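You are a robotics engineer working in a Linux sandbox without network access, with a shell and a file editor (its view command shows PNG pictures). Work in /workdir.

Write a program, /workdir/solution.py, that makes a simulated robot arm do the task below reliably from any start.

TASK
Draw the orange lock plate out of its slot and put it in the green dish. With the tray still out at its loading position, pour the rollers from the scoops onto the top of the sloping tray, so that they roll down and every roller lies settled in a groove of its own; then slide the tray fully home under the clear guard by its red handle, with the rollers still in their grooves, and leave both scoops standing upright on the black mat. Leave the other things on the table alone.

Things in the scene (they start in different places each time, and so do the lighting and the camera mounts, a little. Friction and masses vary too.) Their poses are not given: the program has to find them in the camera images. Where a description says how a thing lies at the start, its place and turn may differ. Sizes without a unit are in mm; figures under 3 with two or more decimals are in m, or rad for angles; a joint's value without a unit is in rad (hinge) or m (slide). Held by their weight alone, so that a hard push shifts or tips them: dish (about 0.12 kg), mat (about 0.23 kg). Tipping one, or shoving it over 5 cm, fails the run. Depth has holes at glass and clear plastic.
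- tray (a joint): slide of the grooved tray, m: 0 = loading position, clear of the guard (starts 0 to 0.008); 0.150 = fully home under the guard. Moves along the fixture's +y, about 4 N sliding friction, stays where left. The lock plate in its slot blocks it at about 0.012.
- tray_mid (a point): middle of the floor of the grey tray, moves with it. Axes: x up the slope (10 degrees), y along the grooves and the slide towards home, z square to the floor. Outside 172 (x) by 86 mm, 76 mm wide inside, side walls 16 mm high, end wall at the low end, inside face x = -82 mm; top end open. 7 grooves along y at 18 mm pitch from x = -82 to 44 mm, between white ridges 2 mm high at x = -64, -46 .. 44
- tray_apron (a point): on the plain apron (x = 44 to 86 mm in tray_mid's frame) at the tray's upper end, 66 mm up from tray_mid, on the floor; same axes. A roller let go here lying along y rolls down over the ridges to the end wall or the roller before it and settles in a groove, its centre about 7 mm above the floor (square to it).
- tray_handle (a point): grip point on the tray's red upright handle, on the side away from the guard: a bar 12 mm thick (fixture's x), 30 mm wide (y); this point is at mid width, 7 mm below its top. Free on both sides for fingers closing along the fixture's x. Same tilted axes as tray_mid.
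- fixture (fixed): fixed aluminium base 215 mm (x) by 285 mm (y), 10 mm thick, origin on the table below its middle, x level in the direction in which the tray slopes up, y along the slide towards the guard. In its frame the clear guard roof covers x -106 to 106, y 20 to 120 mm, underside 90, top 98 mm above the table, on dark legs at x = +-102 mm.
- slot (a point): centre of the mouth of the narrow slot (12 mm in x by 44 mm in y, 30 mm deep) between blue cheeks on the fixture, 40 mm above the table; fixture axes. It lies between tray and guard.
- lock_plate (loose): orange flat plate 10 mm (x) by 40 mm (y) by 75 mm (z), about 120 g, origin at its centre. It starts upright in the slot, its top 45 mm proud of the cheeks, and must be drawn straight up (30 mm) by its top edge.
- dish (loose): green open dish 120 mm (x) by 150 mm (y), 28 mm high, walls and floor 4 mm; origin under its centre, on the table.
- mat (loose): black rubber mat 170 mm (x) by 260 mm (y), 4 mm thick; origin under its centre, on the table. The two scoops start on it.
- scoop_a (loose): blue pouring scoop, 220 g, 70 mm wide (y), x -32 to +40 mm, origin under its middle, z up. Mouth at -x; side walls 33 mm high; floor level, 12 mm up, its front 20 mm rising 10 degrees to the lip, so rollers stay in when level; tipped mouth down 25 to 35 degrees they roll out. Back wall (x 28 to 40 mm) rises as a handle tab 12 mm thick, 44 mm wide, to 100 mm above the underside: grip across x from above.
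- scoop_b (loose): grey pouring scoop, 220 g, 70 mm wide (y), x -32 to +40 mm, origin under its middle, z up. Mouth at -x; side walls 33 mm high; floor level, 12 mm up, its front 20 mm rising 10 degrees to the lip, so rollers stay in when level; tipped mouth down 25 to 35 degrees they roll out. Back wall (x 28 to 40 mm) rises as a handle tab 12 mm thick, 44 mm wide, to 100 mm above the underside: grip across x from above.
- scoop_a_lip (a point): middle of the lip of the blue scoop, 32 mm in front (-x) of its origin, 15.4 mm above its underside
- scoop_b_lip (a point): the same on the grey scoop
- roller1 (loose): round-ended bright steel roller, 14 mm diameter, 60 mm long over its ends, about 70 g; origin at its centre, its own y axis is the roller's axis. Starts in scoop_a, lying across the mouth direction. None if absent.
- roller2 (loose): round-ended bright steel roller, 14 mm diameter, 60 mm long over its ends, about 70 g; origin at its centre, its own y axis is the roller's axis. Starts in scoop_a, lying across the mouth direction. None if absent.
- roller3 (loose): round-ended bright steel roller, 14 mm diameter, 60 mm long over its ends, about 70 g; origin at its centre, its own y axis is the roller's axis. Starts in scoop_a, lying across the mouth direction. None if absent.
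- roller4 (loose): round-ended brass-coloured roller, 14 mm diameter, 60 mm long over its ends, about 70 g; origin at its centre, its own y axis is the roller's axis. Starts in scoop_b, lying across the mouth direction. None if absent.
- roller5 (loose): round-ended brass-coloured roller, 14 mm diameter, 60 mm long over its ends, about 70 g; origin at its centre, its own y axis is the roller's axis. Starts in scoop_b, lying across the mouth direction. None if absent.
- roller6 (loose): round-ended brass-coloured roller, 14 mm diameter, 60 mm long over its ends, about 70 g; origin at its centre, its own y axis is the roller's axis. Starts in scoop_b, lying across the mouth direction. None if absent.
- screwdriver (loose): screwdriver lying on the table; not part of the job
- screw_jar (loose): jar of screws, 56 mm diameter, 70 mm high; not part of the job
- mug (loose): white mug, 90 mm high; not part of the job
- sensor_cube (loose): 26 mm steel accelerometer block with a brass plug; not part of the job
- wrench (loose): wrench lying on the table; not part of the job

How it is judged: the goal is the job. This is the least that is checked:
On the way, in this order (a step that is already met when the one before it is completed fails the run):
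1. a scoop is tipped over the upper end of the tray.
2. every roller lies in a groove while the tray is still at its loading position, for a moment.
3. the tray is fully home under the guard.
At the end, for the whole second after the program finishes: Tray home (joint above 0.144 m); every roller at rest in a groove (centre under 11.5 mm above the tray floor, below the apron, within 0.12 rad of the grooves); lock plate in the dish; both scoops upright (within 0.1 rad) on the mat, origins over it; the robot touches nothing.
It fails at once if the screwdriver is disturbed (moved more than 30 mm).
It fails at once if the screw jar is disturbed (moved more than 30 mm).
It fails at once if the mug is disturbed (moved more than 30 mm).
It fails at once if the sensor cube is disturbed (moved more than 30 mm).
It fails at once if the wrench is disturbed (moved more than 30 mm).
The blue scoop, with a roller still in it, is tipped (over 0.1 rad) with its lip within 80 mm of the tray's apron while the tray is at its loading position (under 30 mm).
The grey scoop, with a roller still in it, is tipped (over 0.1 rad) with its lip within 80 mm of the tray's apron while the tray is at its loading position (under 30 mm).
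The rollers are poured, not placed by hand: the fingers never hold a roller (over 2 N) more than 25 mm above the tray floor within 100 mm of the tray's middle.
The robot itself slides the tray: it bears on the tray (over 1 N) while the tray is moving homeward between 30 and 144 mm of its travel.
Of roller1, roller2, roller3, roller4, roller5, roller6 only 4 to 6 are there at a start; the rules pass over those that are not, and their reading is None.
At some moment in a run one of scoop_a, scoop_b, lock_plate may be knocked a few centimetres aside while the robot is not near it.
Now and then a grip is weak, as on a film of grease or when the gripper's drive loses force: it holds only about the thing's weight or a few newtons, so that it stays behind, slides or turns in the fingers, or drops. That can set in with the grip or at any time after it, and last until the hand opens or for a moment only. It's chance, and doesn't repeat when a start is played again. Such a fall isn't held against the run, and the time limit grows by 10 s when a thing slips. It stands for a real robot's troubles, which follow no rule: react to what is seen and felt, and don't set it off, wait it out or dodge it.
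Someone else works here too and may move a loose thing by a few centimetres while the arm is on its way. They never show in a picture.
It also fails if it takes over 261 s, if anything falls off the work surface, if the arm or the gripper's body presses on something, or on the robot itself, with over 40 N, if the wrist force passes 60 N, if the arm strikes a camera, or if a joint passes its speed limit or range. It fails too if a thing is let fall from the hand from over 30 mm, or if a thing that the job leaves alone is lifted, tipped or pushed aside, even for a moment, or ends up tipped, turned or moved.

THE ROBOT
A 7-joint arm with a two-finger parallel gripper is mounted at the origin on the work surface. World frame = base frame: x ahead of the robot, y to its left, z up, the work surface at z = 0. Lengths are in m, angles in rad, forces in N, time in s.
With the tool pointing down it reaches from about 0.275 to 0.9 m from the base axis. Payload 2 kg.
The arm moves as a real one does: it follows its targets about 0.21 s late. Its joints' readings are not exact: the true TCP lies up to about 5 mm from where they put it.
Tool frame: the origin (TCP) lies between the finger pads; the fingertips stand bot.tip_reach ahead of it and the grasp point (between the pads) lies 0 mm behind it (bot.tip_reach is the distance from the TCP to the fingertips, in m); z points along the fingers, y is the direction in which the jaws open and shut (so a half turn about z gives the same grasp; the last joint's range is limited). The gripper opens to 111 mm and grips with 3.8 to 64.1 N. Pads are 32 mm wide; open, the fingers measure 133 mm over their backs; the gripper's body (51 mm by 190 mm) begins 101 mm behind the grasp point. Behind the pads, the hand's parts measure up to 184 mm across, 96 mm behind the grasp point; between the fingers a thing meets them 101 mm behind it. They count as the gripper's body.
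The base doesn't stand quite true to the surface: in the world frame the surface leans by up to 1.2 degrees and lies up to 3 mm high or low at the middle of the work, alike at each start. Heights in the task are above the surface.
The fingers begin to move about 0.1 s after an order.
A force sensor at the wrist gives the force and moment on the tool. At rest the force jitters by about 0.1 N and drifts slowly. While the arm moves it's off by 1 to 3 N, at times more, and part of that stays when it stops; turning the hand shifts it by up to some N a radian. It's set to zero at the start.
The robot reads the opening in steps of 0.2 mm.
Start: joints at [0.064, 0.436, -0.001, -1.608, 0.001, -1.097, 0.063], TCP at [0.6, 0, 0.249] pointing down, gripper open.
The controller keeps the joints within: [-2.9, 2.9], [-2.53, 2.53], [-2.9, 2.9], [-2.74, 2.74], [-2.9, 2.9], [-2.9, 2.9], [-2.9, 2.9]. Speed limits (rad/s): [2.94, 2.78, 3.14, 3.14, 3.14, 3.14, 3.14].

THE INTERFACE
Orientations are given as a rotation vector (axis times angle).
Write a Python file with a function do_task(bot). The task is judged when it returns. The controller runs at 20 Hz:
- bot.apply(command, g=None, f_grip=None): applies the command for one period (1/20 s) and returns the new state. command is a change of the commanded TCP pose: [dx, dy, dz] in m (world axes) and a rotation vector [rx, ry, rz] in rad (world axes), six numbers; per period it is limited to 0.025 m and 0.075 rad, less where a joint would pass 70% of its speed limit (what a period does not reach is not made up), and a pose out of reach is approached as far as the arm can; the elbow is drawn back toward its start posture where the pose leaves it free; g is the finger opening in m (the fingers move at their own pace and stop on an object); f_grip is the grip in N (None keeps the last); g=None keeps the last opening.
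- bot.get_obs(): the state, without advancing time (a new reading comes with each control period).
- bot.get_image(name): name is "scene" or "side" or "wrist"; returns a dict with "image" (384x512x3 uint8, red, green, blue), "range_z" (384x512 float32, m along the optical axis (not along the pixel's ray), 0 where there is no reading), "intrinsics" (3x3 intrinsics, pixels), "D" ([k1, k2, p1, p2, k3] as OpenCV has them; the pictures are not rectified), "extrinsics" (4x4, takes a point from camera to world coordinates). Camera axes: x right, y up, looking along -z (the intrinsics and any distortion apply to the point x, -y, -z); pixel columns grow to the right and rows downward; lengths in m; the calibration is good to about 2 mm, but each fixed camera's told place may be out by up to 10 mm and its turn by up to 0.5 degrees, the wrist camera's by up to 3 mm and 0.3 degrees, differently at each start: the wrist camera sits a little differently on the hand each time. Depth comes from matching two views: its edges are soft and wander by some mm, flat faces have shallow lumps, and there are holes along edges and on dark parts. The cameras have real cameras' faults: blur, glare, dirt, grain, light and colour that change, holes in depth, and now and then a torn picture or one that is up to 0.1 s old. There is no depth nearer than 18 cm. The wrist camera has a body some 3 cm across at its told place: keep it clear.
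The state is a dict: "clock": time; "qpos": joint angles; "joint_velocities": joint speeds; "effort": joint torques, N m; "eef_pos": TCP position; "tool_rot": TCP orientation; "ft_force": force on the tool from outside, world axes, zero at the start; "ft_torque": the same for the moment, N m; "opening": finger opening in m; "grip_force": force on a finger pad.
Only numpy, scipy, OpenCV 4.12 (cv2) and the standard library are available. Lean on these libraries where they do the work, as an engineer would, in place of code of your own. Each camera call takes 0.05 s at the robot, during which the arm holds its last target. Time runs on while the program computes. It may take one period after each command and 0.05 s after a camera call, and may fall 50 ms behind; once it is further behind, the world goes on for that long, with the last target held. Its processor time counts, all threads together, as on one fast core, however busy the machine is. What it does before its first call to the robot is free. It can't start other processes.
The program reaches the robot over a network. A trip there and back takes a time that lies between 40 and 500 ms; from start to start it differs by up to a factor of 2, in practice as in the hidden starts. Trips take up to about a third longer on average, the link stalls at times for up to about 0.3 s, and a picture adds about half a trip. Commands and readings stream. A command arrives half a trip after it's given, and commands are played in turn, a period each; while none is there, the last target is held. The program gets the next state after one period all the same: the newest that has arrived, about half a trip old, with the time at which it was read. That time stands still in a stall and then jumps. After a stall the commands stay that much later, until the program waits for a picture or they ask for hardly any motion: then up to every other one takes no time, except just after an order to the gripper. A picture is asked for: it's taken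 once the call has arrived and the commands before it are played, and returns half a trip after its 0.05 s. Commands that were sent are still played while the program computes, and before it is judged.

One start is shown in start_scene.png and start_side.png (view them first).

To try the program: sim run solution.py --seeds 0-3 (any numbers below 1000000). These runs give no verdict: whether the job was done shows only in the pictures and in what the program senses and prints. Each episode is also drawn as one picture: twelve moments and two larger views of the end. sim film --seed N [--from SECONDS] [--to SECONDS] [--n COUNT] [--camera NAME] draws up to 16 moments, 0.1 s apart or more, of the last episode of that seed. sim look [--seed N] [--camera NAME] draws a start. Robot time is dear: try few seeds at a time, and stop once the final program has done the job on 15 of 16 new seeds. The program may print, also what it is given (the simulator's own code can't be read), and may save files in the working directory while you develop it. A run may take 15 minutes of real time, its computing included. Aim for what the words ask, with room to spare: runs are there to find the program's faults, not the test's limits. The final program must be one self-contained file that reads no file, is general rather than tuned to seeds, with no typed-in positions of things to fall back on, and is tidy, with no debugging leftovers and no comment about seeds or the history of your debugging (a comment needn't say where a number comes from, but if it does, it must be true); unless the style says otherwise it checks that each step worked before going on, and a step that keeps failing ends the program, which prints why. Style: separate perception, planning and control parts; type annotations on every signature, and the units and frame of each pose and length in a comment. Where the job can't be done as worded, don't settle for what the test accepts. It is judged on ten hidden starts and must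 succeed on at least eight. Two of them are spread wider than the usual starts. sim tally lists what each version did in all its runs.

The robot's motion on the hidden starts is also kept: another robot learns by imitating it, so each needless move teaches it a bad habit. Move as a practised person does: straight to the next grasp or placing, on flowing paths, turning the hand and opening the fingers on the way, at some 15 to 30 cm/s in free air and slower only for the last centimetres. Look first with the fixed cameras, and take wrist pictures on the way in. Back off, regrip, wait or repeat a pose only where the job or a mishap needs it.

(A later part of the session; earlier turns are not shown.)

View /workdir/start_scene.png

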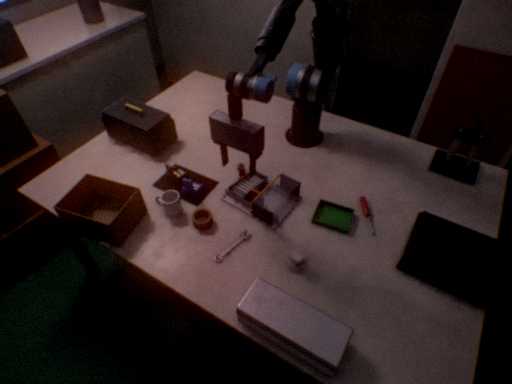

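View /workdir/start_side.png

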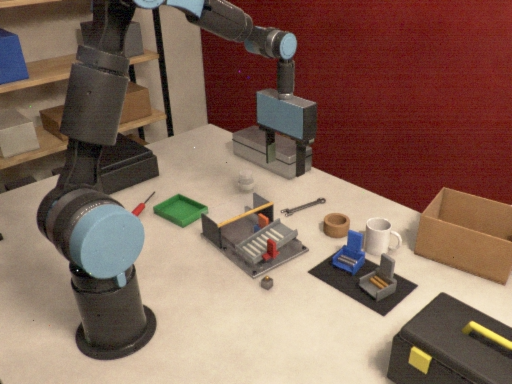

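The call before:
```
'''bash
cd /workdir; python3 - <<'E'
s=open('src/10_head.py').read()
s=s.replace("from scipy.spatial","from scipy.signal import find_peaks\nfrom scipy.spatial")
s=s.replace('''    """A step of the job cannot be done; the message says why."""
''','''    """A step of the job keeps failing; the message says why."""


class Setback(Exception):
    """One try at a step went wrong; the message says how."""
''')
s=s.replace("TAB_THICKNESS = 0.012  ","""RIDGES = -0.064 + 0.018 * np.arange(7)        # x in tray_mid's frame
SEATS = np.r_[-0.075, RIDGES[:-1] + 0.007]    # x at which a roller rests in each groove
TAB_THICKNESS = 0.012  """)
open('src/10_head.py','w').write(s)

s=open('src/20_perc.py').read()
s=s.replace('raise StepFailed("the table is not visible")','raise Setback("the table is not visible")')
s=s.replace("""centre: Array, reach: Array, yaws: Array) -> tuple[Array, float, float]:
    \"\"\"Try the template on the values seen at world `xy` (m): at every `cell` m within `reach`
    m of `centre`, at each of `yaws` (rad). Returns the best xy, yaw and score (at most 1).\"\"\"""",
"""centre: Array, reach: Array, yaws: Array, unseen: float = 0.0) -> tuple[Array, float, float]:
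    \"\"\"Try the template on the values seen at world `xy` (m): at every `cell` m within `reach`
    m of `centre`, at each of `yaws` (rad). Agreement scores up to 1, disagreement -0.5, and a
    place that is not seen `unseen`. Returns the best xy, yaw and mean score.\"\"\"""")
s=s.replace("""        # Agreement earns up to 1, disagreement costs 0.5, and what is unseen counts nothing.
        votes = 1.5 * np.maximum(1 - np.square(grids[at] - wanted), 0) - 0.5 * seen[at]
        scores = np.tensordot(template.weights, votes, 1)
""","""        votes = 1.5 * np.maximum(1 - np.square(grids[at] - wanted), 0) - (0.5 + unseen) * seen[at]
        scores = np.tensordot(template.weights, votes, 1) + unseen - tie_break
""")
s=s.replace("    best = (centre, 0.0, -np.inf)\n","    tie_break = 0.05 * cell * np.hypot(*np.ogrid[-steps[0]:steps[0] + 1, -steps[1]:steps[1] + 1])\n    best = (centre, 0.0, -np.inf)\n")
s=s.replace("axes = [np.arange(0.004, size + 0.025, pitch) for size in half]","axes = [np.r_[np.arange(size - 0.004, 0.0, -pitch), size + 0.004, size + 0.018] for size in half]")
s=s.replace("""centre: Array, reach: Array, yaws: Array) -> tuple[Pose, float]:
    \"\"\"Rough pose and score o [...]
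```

```text
seed 1: ran (40.87 s, 1.77 s of it while the program computed)
  peaks (forces smoothed over 0.04 s; joint_speed as a share of its limit): {'wrist_N': 21.26, 'joint_speed': 0.62}; upsets: ['scoop_b knocked at 34.5 s']
  printed:
    REC 14143_fb39
    survey 0.3462 0.5782 0.6298
    mat 0.9069 <0.0 -5.0 0.0 | 0.0 -0.0 -6.0>
     spot scoop 0.5469 <-6.3 -54.9 4.0 | -0.0 0.0 10.0>
     spot scoop 0.4988 <0.9 48.4 4.0 | -0.0 0.0 10.0>
    look 3.217 <-0.0 -0.9 -0.8 | -0.0 0.1 -0.3> [-0.0061  0.0058  0.0017] [-4.24  0.62  0.01]
    station 0.5552 0.9993 0.001688 <424.5 6.4 2.4 | 0.4 0.3 10.2> <0.1 -82.8 44.8 | -0.0 0.0 0.1>
    slotted 140
    grasp 0.009975 19.92 [-7.39  1.74 13.94]
    look 8.275 <2.7 -0.7 -1.4 | 0.0 0.1 0.1> [-0.0054  0.0036  0.0018] [-4.86  0.42 -0.78]
    dish 0.7351 0.9536 <377.9 420.8 4.2 | 0.2 0.3 -5.9> <-12.7 -15.0 5.9 | -0.0 -0.2 9.1>
     spot plate [0.0088 0.0134 0.0103]
    look 15.12 <-0.9 -1.1 -1.1 | -0.3 0.1 -0.1> [-0.0063  0.0069  0.0018] [-4.69  0.13  0.29]
    scoop 0.6445 0.9709 <476.8 -305.7 3.6 | 0.4 0.3 5.3> <-2.4 10.0 5.3 | 0.1 -0.1 -4.4> <-0.5 -0.3 0.0 | -0.5 0.5 -0.1>
    mat 0.928 <3.9 10.5 5.8 | 0.2 -0.1 3.0>
    in scoop 953 3.016
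    grasp 0.0119 44.98 [-5.35  2.11  7.02]
    look 19.64 <2.7 0.7 -1.1 | -0.2 0.1 0.1> [-0.0069  0.0066  0.0014] [-4.72 -0.16 -4.42]
    held 0.9771 <1.4 -0.1 -0.7 | -0.2 -0.4 0.1>
    in scoop 1761 2.767
    grip <-0.1 -0.9 0.5 | 0.4 0.2 -0.1> 44.99
    tray 0.9922 <0.3 -0.3 -0.5 | 0.0 0.0 0.0>
    look 23.61 <-1.9 -1.3 -0.8 | 0.0 0.1 -0.1> [-0.0064  0.0074  0.0017] [-4.73  0.77 -2.58]
    held 0.8969 <-0.7 6.9 -1.3 | 2.1 0.7 1.2>
    in scoop 1753 0
    mat 0.9346 <0.0 -0.0 -0.3 | 0.0 0.0 -3.0>
    park <-9.9 46.8 4.0 | 0.0 -0.0 11.3>
     spot scoop 0.3851 <-0.5 -6.0 -5.8 | -0.2 0.0 0.0>
    mat 0.9313 <1.1 -10.0 -5.6 | -0.2 -0.0 0.0>
    on mat 0.0792
    look 27.83 <-0.5 -0.9 -1.0 | -0.2 0.1 -0.0> [-0.0063  0.0079  0.0019] [-4.68  0.82  0.19]
    scoop 0.6834 0.9587 <459.4 -415.8 2.6 | 0.5 0.4 1.3> <-1.2 8.0 4.7 | 0.2 -0.1 -4.3> <-0.3 -0.2 0.1 | -0.5 0.4 -0.2>
    mat 0.9348 <0.5 -5.0 0.0 | 0.0 -0.0 0.0>
    in scoop 958 3.048
    grasp 0.0119 44.99 [-6.2   2.19  8.71]
    look 32.8 <1.9 0.1 -1.0 | -0.3 0.2 0.0> [-0.0073  0.0072  0.0014] [-4.69  0.39 -4.15]
    held 0.9732 <1.1 -0.1 -1.6 | 0.2 -0.5 0.2>
    in scoop 1747 2.632
    grip <0.2 -0.6 1.3 | 0.5 -0.2 -0.2> 44.99
    tray 0.9872 <-0.2 -2.5 0.1 | 0.0 0.0 0.0>
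    look 37.1 <-1.7 -0.8 -1.0 | -0.1 0.1 -0.0> [-0.0063  0.008   0.002 ] [-4.97  0.76 -2.34]
    held 0.435 <0.7 7.3 1.8 | 1.2 -1.1 3.9>
    held 0.4142 <-1.0 5.8 -5.2 | 2.1 -3.0 3.5>
    held 0.2482 <-2.4 12.4 -12.2 | -1.3 -3.7 5.3>
    held 0.1881 <-1.8 18.1 -23.6 | -4.6 -2.9 7.5>
    empty the second scoop: the wrist camera does not make out the scoop in the hand
    look 37.64 <-0.1 -0.5 -0.9 | -0.3 0.1 0.0> [-0.0063  0.0079  0.0019] [-4.61  0.93 -2.68]
    held 0.4281 <0.4 7.1 1.4 | 1.0 -1.4 3.2>
    held 0.4154 <-1.3 5.9 -5.1 | 2.1 -3.6 3.5>
    held 0.2279 <-2.8 14.8 -12.8 | -2.7 -4.6 5.6>
    held 0.1852 <-2.7 17.8 -22.9 | -4.9 -4.1 7.6>
    empty the second scoop: the wrist camera does not make out the scoop in the hand
    look 38.14 <0.1 -0.7 -0.8 | -0.3 0.1 0.0> [-0.0063  0.0079  0.0019] [-4.85  0.9  -2.53]
    held 0.4338 <1.0 7.2 2.0 | 0.9 -1.2 3.9>
    held 0.4157 <-0.9 5.9 -5.1 | 1.7 -3.2 3.5>
    held 0.236 <-2.8 14.9 -13.3 | -3.1 -4.0 5.2>
    held 0.1763 <-2.6 19.0 -24.7 | -6.1 -3.2 7.1>
    empty the second scoop: the wrist camera does not make out the scoop in the hand
    look 38.67 <0.1 -0.5 -0.5 | -0.3 0.1 0.0> [-0.0062  0.0079  0.0019] [-4.62  1.03 -2.68]
    held 0.4247 <0.4 6.9 1.4 | 1.3 -1.1 2.7>
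    held 0.4119 <-1.4 6.2 -6.2 | 1.7 -3.3 3.0>
    held 0.2281 <-2.8 14.7 -13.5 | -3.0 -4.2 5.1>
    held 0.1736 <-1.8 18.5 -25.2 | -5.9 -2.4 7.8>
    empty the second scoop: the wrist camera does not make out the scoop in the hand
    look 39.41 <0.0 -0.4 -0.9 | -0.3 0.1 0.0> [-0.0062  0.0079  0.0019] [-4.75  1.02 -2.45]
    held 0.4426 <0.7 7.3 1.5 | 0.7 -0.9 3.2>
    held 0.4273 <-0.9 6.3 -5.1 | 1.7 -2.9 2.8>
    held 0.2404 <-2.5 14.7 -13.1 | -2.8 -4.2 5.1>
    held 0.1796 <-2.5 17.4 -22.9 | -5.0 -4.0 7.2>
    empty the second scoop: the wrist camera does not make out the scoop in the hand
    Stopped: could not empty the second scoop in 5 tries: the wrist camera does not make out the scoop in the hand
seed 2: ran (26.24 s, 1.54 s of it while the program computed)
  peaks (forces smoothed over 0.04 s; joint_speed as a share of its limit): {'wrist_N': 13.84, 'joint_speed': 0.58}; upsets: ['dish was moved 19 mm at 7.5 s']
  printed:
    REC 14145_23da
    survey 0.4124 0.654 0.6334
    mat 0.9714 <5.0 -5.0 0.0 | 0.0 -0.0 6.0>
     spot scoop 0.6054 <1.0 -48.3 4.0 | -0.0 0.0 -10.0>
     spot scoop 0.5258 <12.3 59.1 4.0 | -0.0 0.0 -10.0>
    look 3.458 <-0.5 -0.5 -0.5 | -0.0 0.1 -0.3> [-0.0087  0.0052 -0.0004] [-1.5  -0.71  0.09]
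    station 0.5242 0.9946 -0.001818 <498.1 36.1 0.2 | 0.3 0.5 -9.5> <0.1 -81.0 45.0 | 0.0 0.0 -0.1>
    slotted 153
    grasp 0.009975 19.93 [-2.64 -0.09  4.61]
    look 8.158 <2.6 -0.8 -1.4 | -0.0 0.1 0.1> [-0.0089  0.0032 -0.0002] [-1.93 -0.81 -0.92]
    dish 0.7311 0.9641 <536.2 299.5 0.9 | 0.2 0.5 -2.7> <-5.7 -17.9 -12.1 | -0.6 0.6 27.3>
     spot plate [-0.0429 -0.0211  0.009 ]
    look 14.46 <-1.5 -1.1 -1.1 | 0.0 0.1 -0.2> [-0.0095  0.0052 -0.0008] [-1.56 -0.42 -0.06]
    scoop 0.6757 0.9557 <516.3 -286.1 1.8 | 0.3 0.5 1.8> <-17.0 -4.2 -9.2 | -0.2 0.8 -5.4> <0.1 -0.1 -0.0 | -0.2 -0.0 -0.1>
    mat 0.9339 <-15.5 -3.5 -8.5 | -0.2 0.8 -0.0>
    in scoop 972 2.966
    grasp 0.0119 44.99 [-1.4   0.63  8.3 ]
    look 18.86 <1.9 -0.2 -1.5 | 0.1 0.1 0.0> [-0.0097  0.0056 -0.0003] [-1.67 -0.31 -4.43]
    held 0.9848 <-1.2 0.6 -0.7 | -0.0 -0.0 -0.0>
    in scoop 1875 2.8
    grip <-0.7 1.2 0.7 | 0.0 0.0 0.0> 44.99
    tray 0.9903 <0.0 0.5 0.0 | -0.0 -0.0 0.0>
    look 22.79 <-0.6 -0.8 -0.6 | 0.4 0.1 0.3> [-0.0098  0.0063 -0.0007] [-2.09 -1.03 -2.02]
    held 0.7443 <-1.2 9.0 -2.9 | 0.9 0.5 2.1>
    held 0.5446 <-1.4 4.9 -4.6 | 2.5 -1.3 2.5>
    held 0.4674 <-1.8 3.9 -10.7 | 3.5 -3.2 4.0>
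    held 0.3542 <-1.3 5.2 -18.6 | 3.5 -2.9 3.2>
    empty the first scoop: the wrist camera does not make out the scoop in the hand
    look 23.28 <-0.4 -0.7 -0.8 | 0.0 0.1 -0.1> [-0.0098  0.0062 -0.0007] [-1.99 -0.64 -1.99]
    held 0.7103 <-1.0 8.7 -2.9 | 1.1 0.2 2.3>
    held 0.5456 <-1.2 4.7 -4.6 | 2.6 -1.6 2.8>
    held 0.4768 <-1.6 3.6 -10.3 | 3.6 -3.3 3.9>
    held 0.3504 <-1.3 5.1 -18.6 | 3.6 -3.0 3.3>
    empty the first scoop: the wrist camera does not make out the scoop in the hand
    look 23.74 <0.2 -0.5 -0.8 | -0.0 0.1 -0.0> [-0.0097  0.0061 -0.0007] [-1.91 -0.51 -2.09]
    held 0.7175 <-1.2 8.9 -2.9 | 1.0 0.4 2.5>
    held 0.5506 <-1.3 4.7 -4.4 | 2.7 -1.5 3.0>
    held 0.4715 <-1.8 3.6 -10.2 | 3.7 -3.1 4.0>
    held 0.3554 <-1.5 5.0 -18.4 | 3.6 -2.9 3.1>
    empty the first scoop: the wrist camera does not make out the scoop in the hand
    look 24.24 <0.1 -0.5 -0.7 | -0.0 0.1 0.0> [-0.0099  0.0059 -0.0007] [-1.82 -0.52 -1.99]
    held 0.7362 <-1.4 9.0 -3.0 | 0.9 0.1 2.6>
    held 0.5487 <-1.3 4.8 -4.5 | 2.6 -1.5 3.0>
    held 0.4795 <-1.8 3.8 -10.8 | 3.7 -3.0 3.9>
    held 0.3483 <-1.4 5.2 -18.8 | 3.6 -3.0 3.3>
    empty the first scoop: the wrist camera does not make out the scoop in the hand
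    look 24.71 <0.1 -0.5 -0.7 | -0.0 0.1 0.0> [-0.0097  0.0059 -0.0007] [-1.96 -0.76 -1.94]
    held 0.7322 <-1.3 9.0 -3.2 | 0.9 0.2 2.9>
    held 0.5537 <-1.4 4.9 -4.4 | 2.6 -1.1 2.5>
    held 0.4608 <-2.0 3.9 -10.6 | 3.5 -2.7 3.5>
    held 0.3629 <-1.5 5.2 -18.4 | 3.5 -2.8 3.0>
    empty the first scoop: the wrist camera does not make out the scoop in the hand
    Stopped: could not empty the first scoop in 5 tries: the wrist camera does not make out the scoop in the hand
seed 3: ran (26.29 s, 1.51 s of it while the program computed)
  peaks (forces smoothed over 0.04 s; joint_speed as a share of its limit): {'wrist_N': 13.67, 'joint_speed': 0.54}; upsets: ['dish was moved 25 mm at 4.6 s']
  printed:
    REC 14147_76e8
    survey 0.4122 0.6677 0.7033
    mat 0.9545 <10.0 0.0 0.0 | 0.0 -0.0 -3.0>
     spot scoop 0.5046 <33.1 -58.4 4.0 | 0.0 -0.0 -0.0>
     spot scoop 0.4405 <8.8 60.5 4.0 | 0.0 0.0 -10.0>
    look 3.383 <-0.2 -0.4 -0.2 | -0.1 0.1 -0.3> [-0.0045  0.0049 -0.0014] [-0.24 -1.99 -0.45]
    station 0.549 0.9994 0.0004316 <517.3 88.7 -0.7 | 0.3 0.3 1.9> <-0.7 -85.5 44.9 | 0.0 0.0 0.0>
    slotted 164
    grasp 0.009975 19.97 [-1.46 -0.49 12.22]
    look 8.033 <2.8 -0.9 -1.3 | 0.0 0.1 0.1> [-0.0043  0.004  -0.0011] [-0.02 -1.94 -1.82]
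    dish 0.7237 0.964 <505.0 387.1 0.6 | 0.2 0.3 -2.6> <-33.0 8.8 5.7 | 0.4 0.1 -32.6>
     spot plate [-0.0056 -0.0186  0.0117]
    look 14.33 <-1.6 -0.5 -1.0 | 0.0 0.1 -0.1> [-0.005   0.0059 -0.0013] [-0.15 -1.42 -0.27]
    scoop 0.6926 0.9724 <567.5 -192.5 2.0 | 0.3 0.3 -14.8> <-5.4 -1.6 1.4 | 0.5 0.3 -3.9> <-0.2 -0.3 -0.0 | -0.6 0.2 -0.1>
    mat 0.9396 <-5.3 4.7 0.4 | 0.5 0.2 0.0>
    in scoop 961 2.853
    grasp 0.0119 44.97 [-2.93 -0.25 10.16]
    look 19.03 <2.4 0.1 -1.0 | 0.0 0.1 0.2> [-0.0057  0.0062 -0.0015] [-0.04 -1.79 -4.71]
    held 0.9817 <-0.7 -0.1 -0.3 | 0.0 0.3 0.1>
    in scoop 1800 2.7
    grip <0.0 0.4 0.5 | -0.3 -0.0 -0.1> 44.98
    tray 0.9938 <-0.9 0.7 -0.2 | -0.0 0.0 0.0>
    look 22.82 <-0.9 -0.4 -0.5 | 0.3 0.0 -0.1> [-0.0052  0.0062 -0.0013] [-0.17 -1.69 -2.75]
    held 0.8427 <-0.7 7.5 -1.5 | 0.7 0.6 1.9>
    held 0.6394 <-1.3 3.9 -2.5 | 3.0 -0.5 4.0>
    held 0.5572 <-1.6 2.9 -6.8 | 4.2 -1.3 4.8>
    held 0.472 <-1.6 4.4 -17.5 | 4.3 -1.4 3.3>
    empty the first scoop: the wrist camera does not make out the scoop in the hand
    look 23.34 <-0.4 -0.5 -1.0 | 0.0 0.1 -0.0> [-0.005   0.006  -0.0014] [ 0.42 -1.75 -2.78]
    held 0.8473 <-1.0 7.4 -1.4 | 1.0 0.6 2.3>
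    held 0.6481 <-1.3 4.0 -2.4 | 2.9 -0.4 3.8>
    held 0.5634 <-1.5 2.8 -6.8 | 4.0 -1.3 4.9>
    held 0.4658 <-1.5 4.2 -17.5 | 4.1 -1.5 3.9>
    empty the first scoop: the wrist camera does not make out the scoop in the hand
    look 23.83 <-0.1 -0.6 -0.3 | -0.0 0.1 -0.0> [-0.0052  0.0059 -0.0014] [-0.02 -1.31 -2.76]
    held 0.8498 <-0.7 7.4 -1.5 | 0.8 0.7 1.9>
    held 0.6647 <-1.2 4.1 -2.4 | 3.0 -0.7 4.0>
    held 0.5461 <-1.5 3.0 -7.9 | 4.3 -1.7 5.2>
    held 0.4783 <-1.3 4.4 -17.7 | 4.4 -1.7 4.0>
    empty the first scoop: the wrist camera does not make out the scoop in the hand
    look 24.36 <-0.1 -0.3 -0.7 | -0.0 0.1 -0.0> [-0.0051  0.0063 -0.0013] [-0.25 -1.56 -2.77]
    held 0.8423 <-0.7 7.4 -1.4 | 0.8 0.8 1.9>
    held 0.6424 <-1.1 4.1 -2.4 | 2.9 -0.6 4.0>
    held 0.5516 <-1.4 2.8 -6.6 | 4.1 -1.3 4.9>
    held 0.4674 <-1.5 4.3 -17.3 | 4.2 -1.1 3.6>
    empty the first scoop: the wrist camera does not make out the scoop in the hand
    look 24.87 <-0.1 -0.4 -0.7 | -0.0 0.1 -0.0> [-0.0052  0.0062 -0.0014] [-0.23 -1.47 -2.75]
    held 0.8461 <-0.7 7.4 -1.4 | 0.8 0.9 1.7>
    held 0.6495 <-1.3 4.0 -2.5 | 2.9 -0.5 4.0>
    held 0.5517 <-1.6 2.9 -6.8 | 4.0 -1.4 4.8>
    held 0.4753 <-1.5 4.4 -17.6 | 4.1 -1.4 3.4>
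    empty the first scoop: the wrist camera does not make out the scoop in the hand
    Stopped: could not empty the first scoop in 5 tries: the wrist camera does not make out the scoop in the hand
seed 1 drawn, picture: /workdir/pics/film_14_1.png
seed 2 drawn, picture: /workdir/pics/film_14_2.png
seed 3 drawn, picture: /workdir/pics/film_14_3.png
3 run
```

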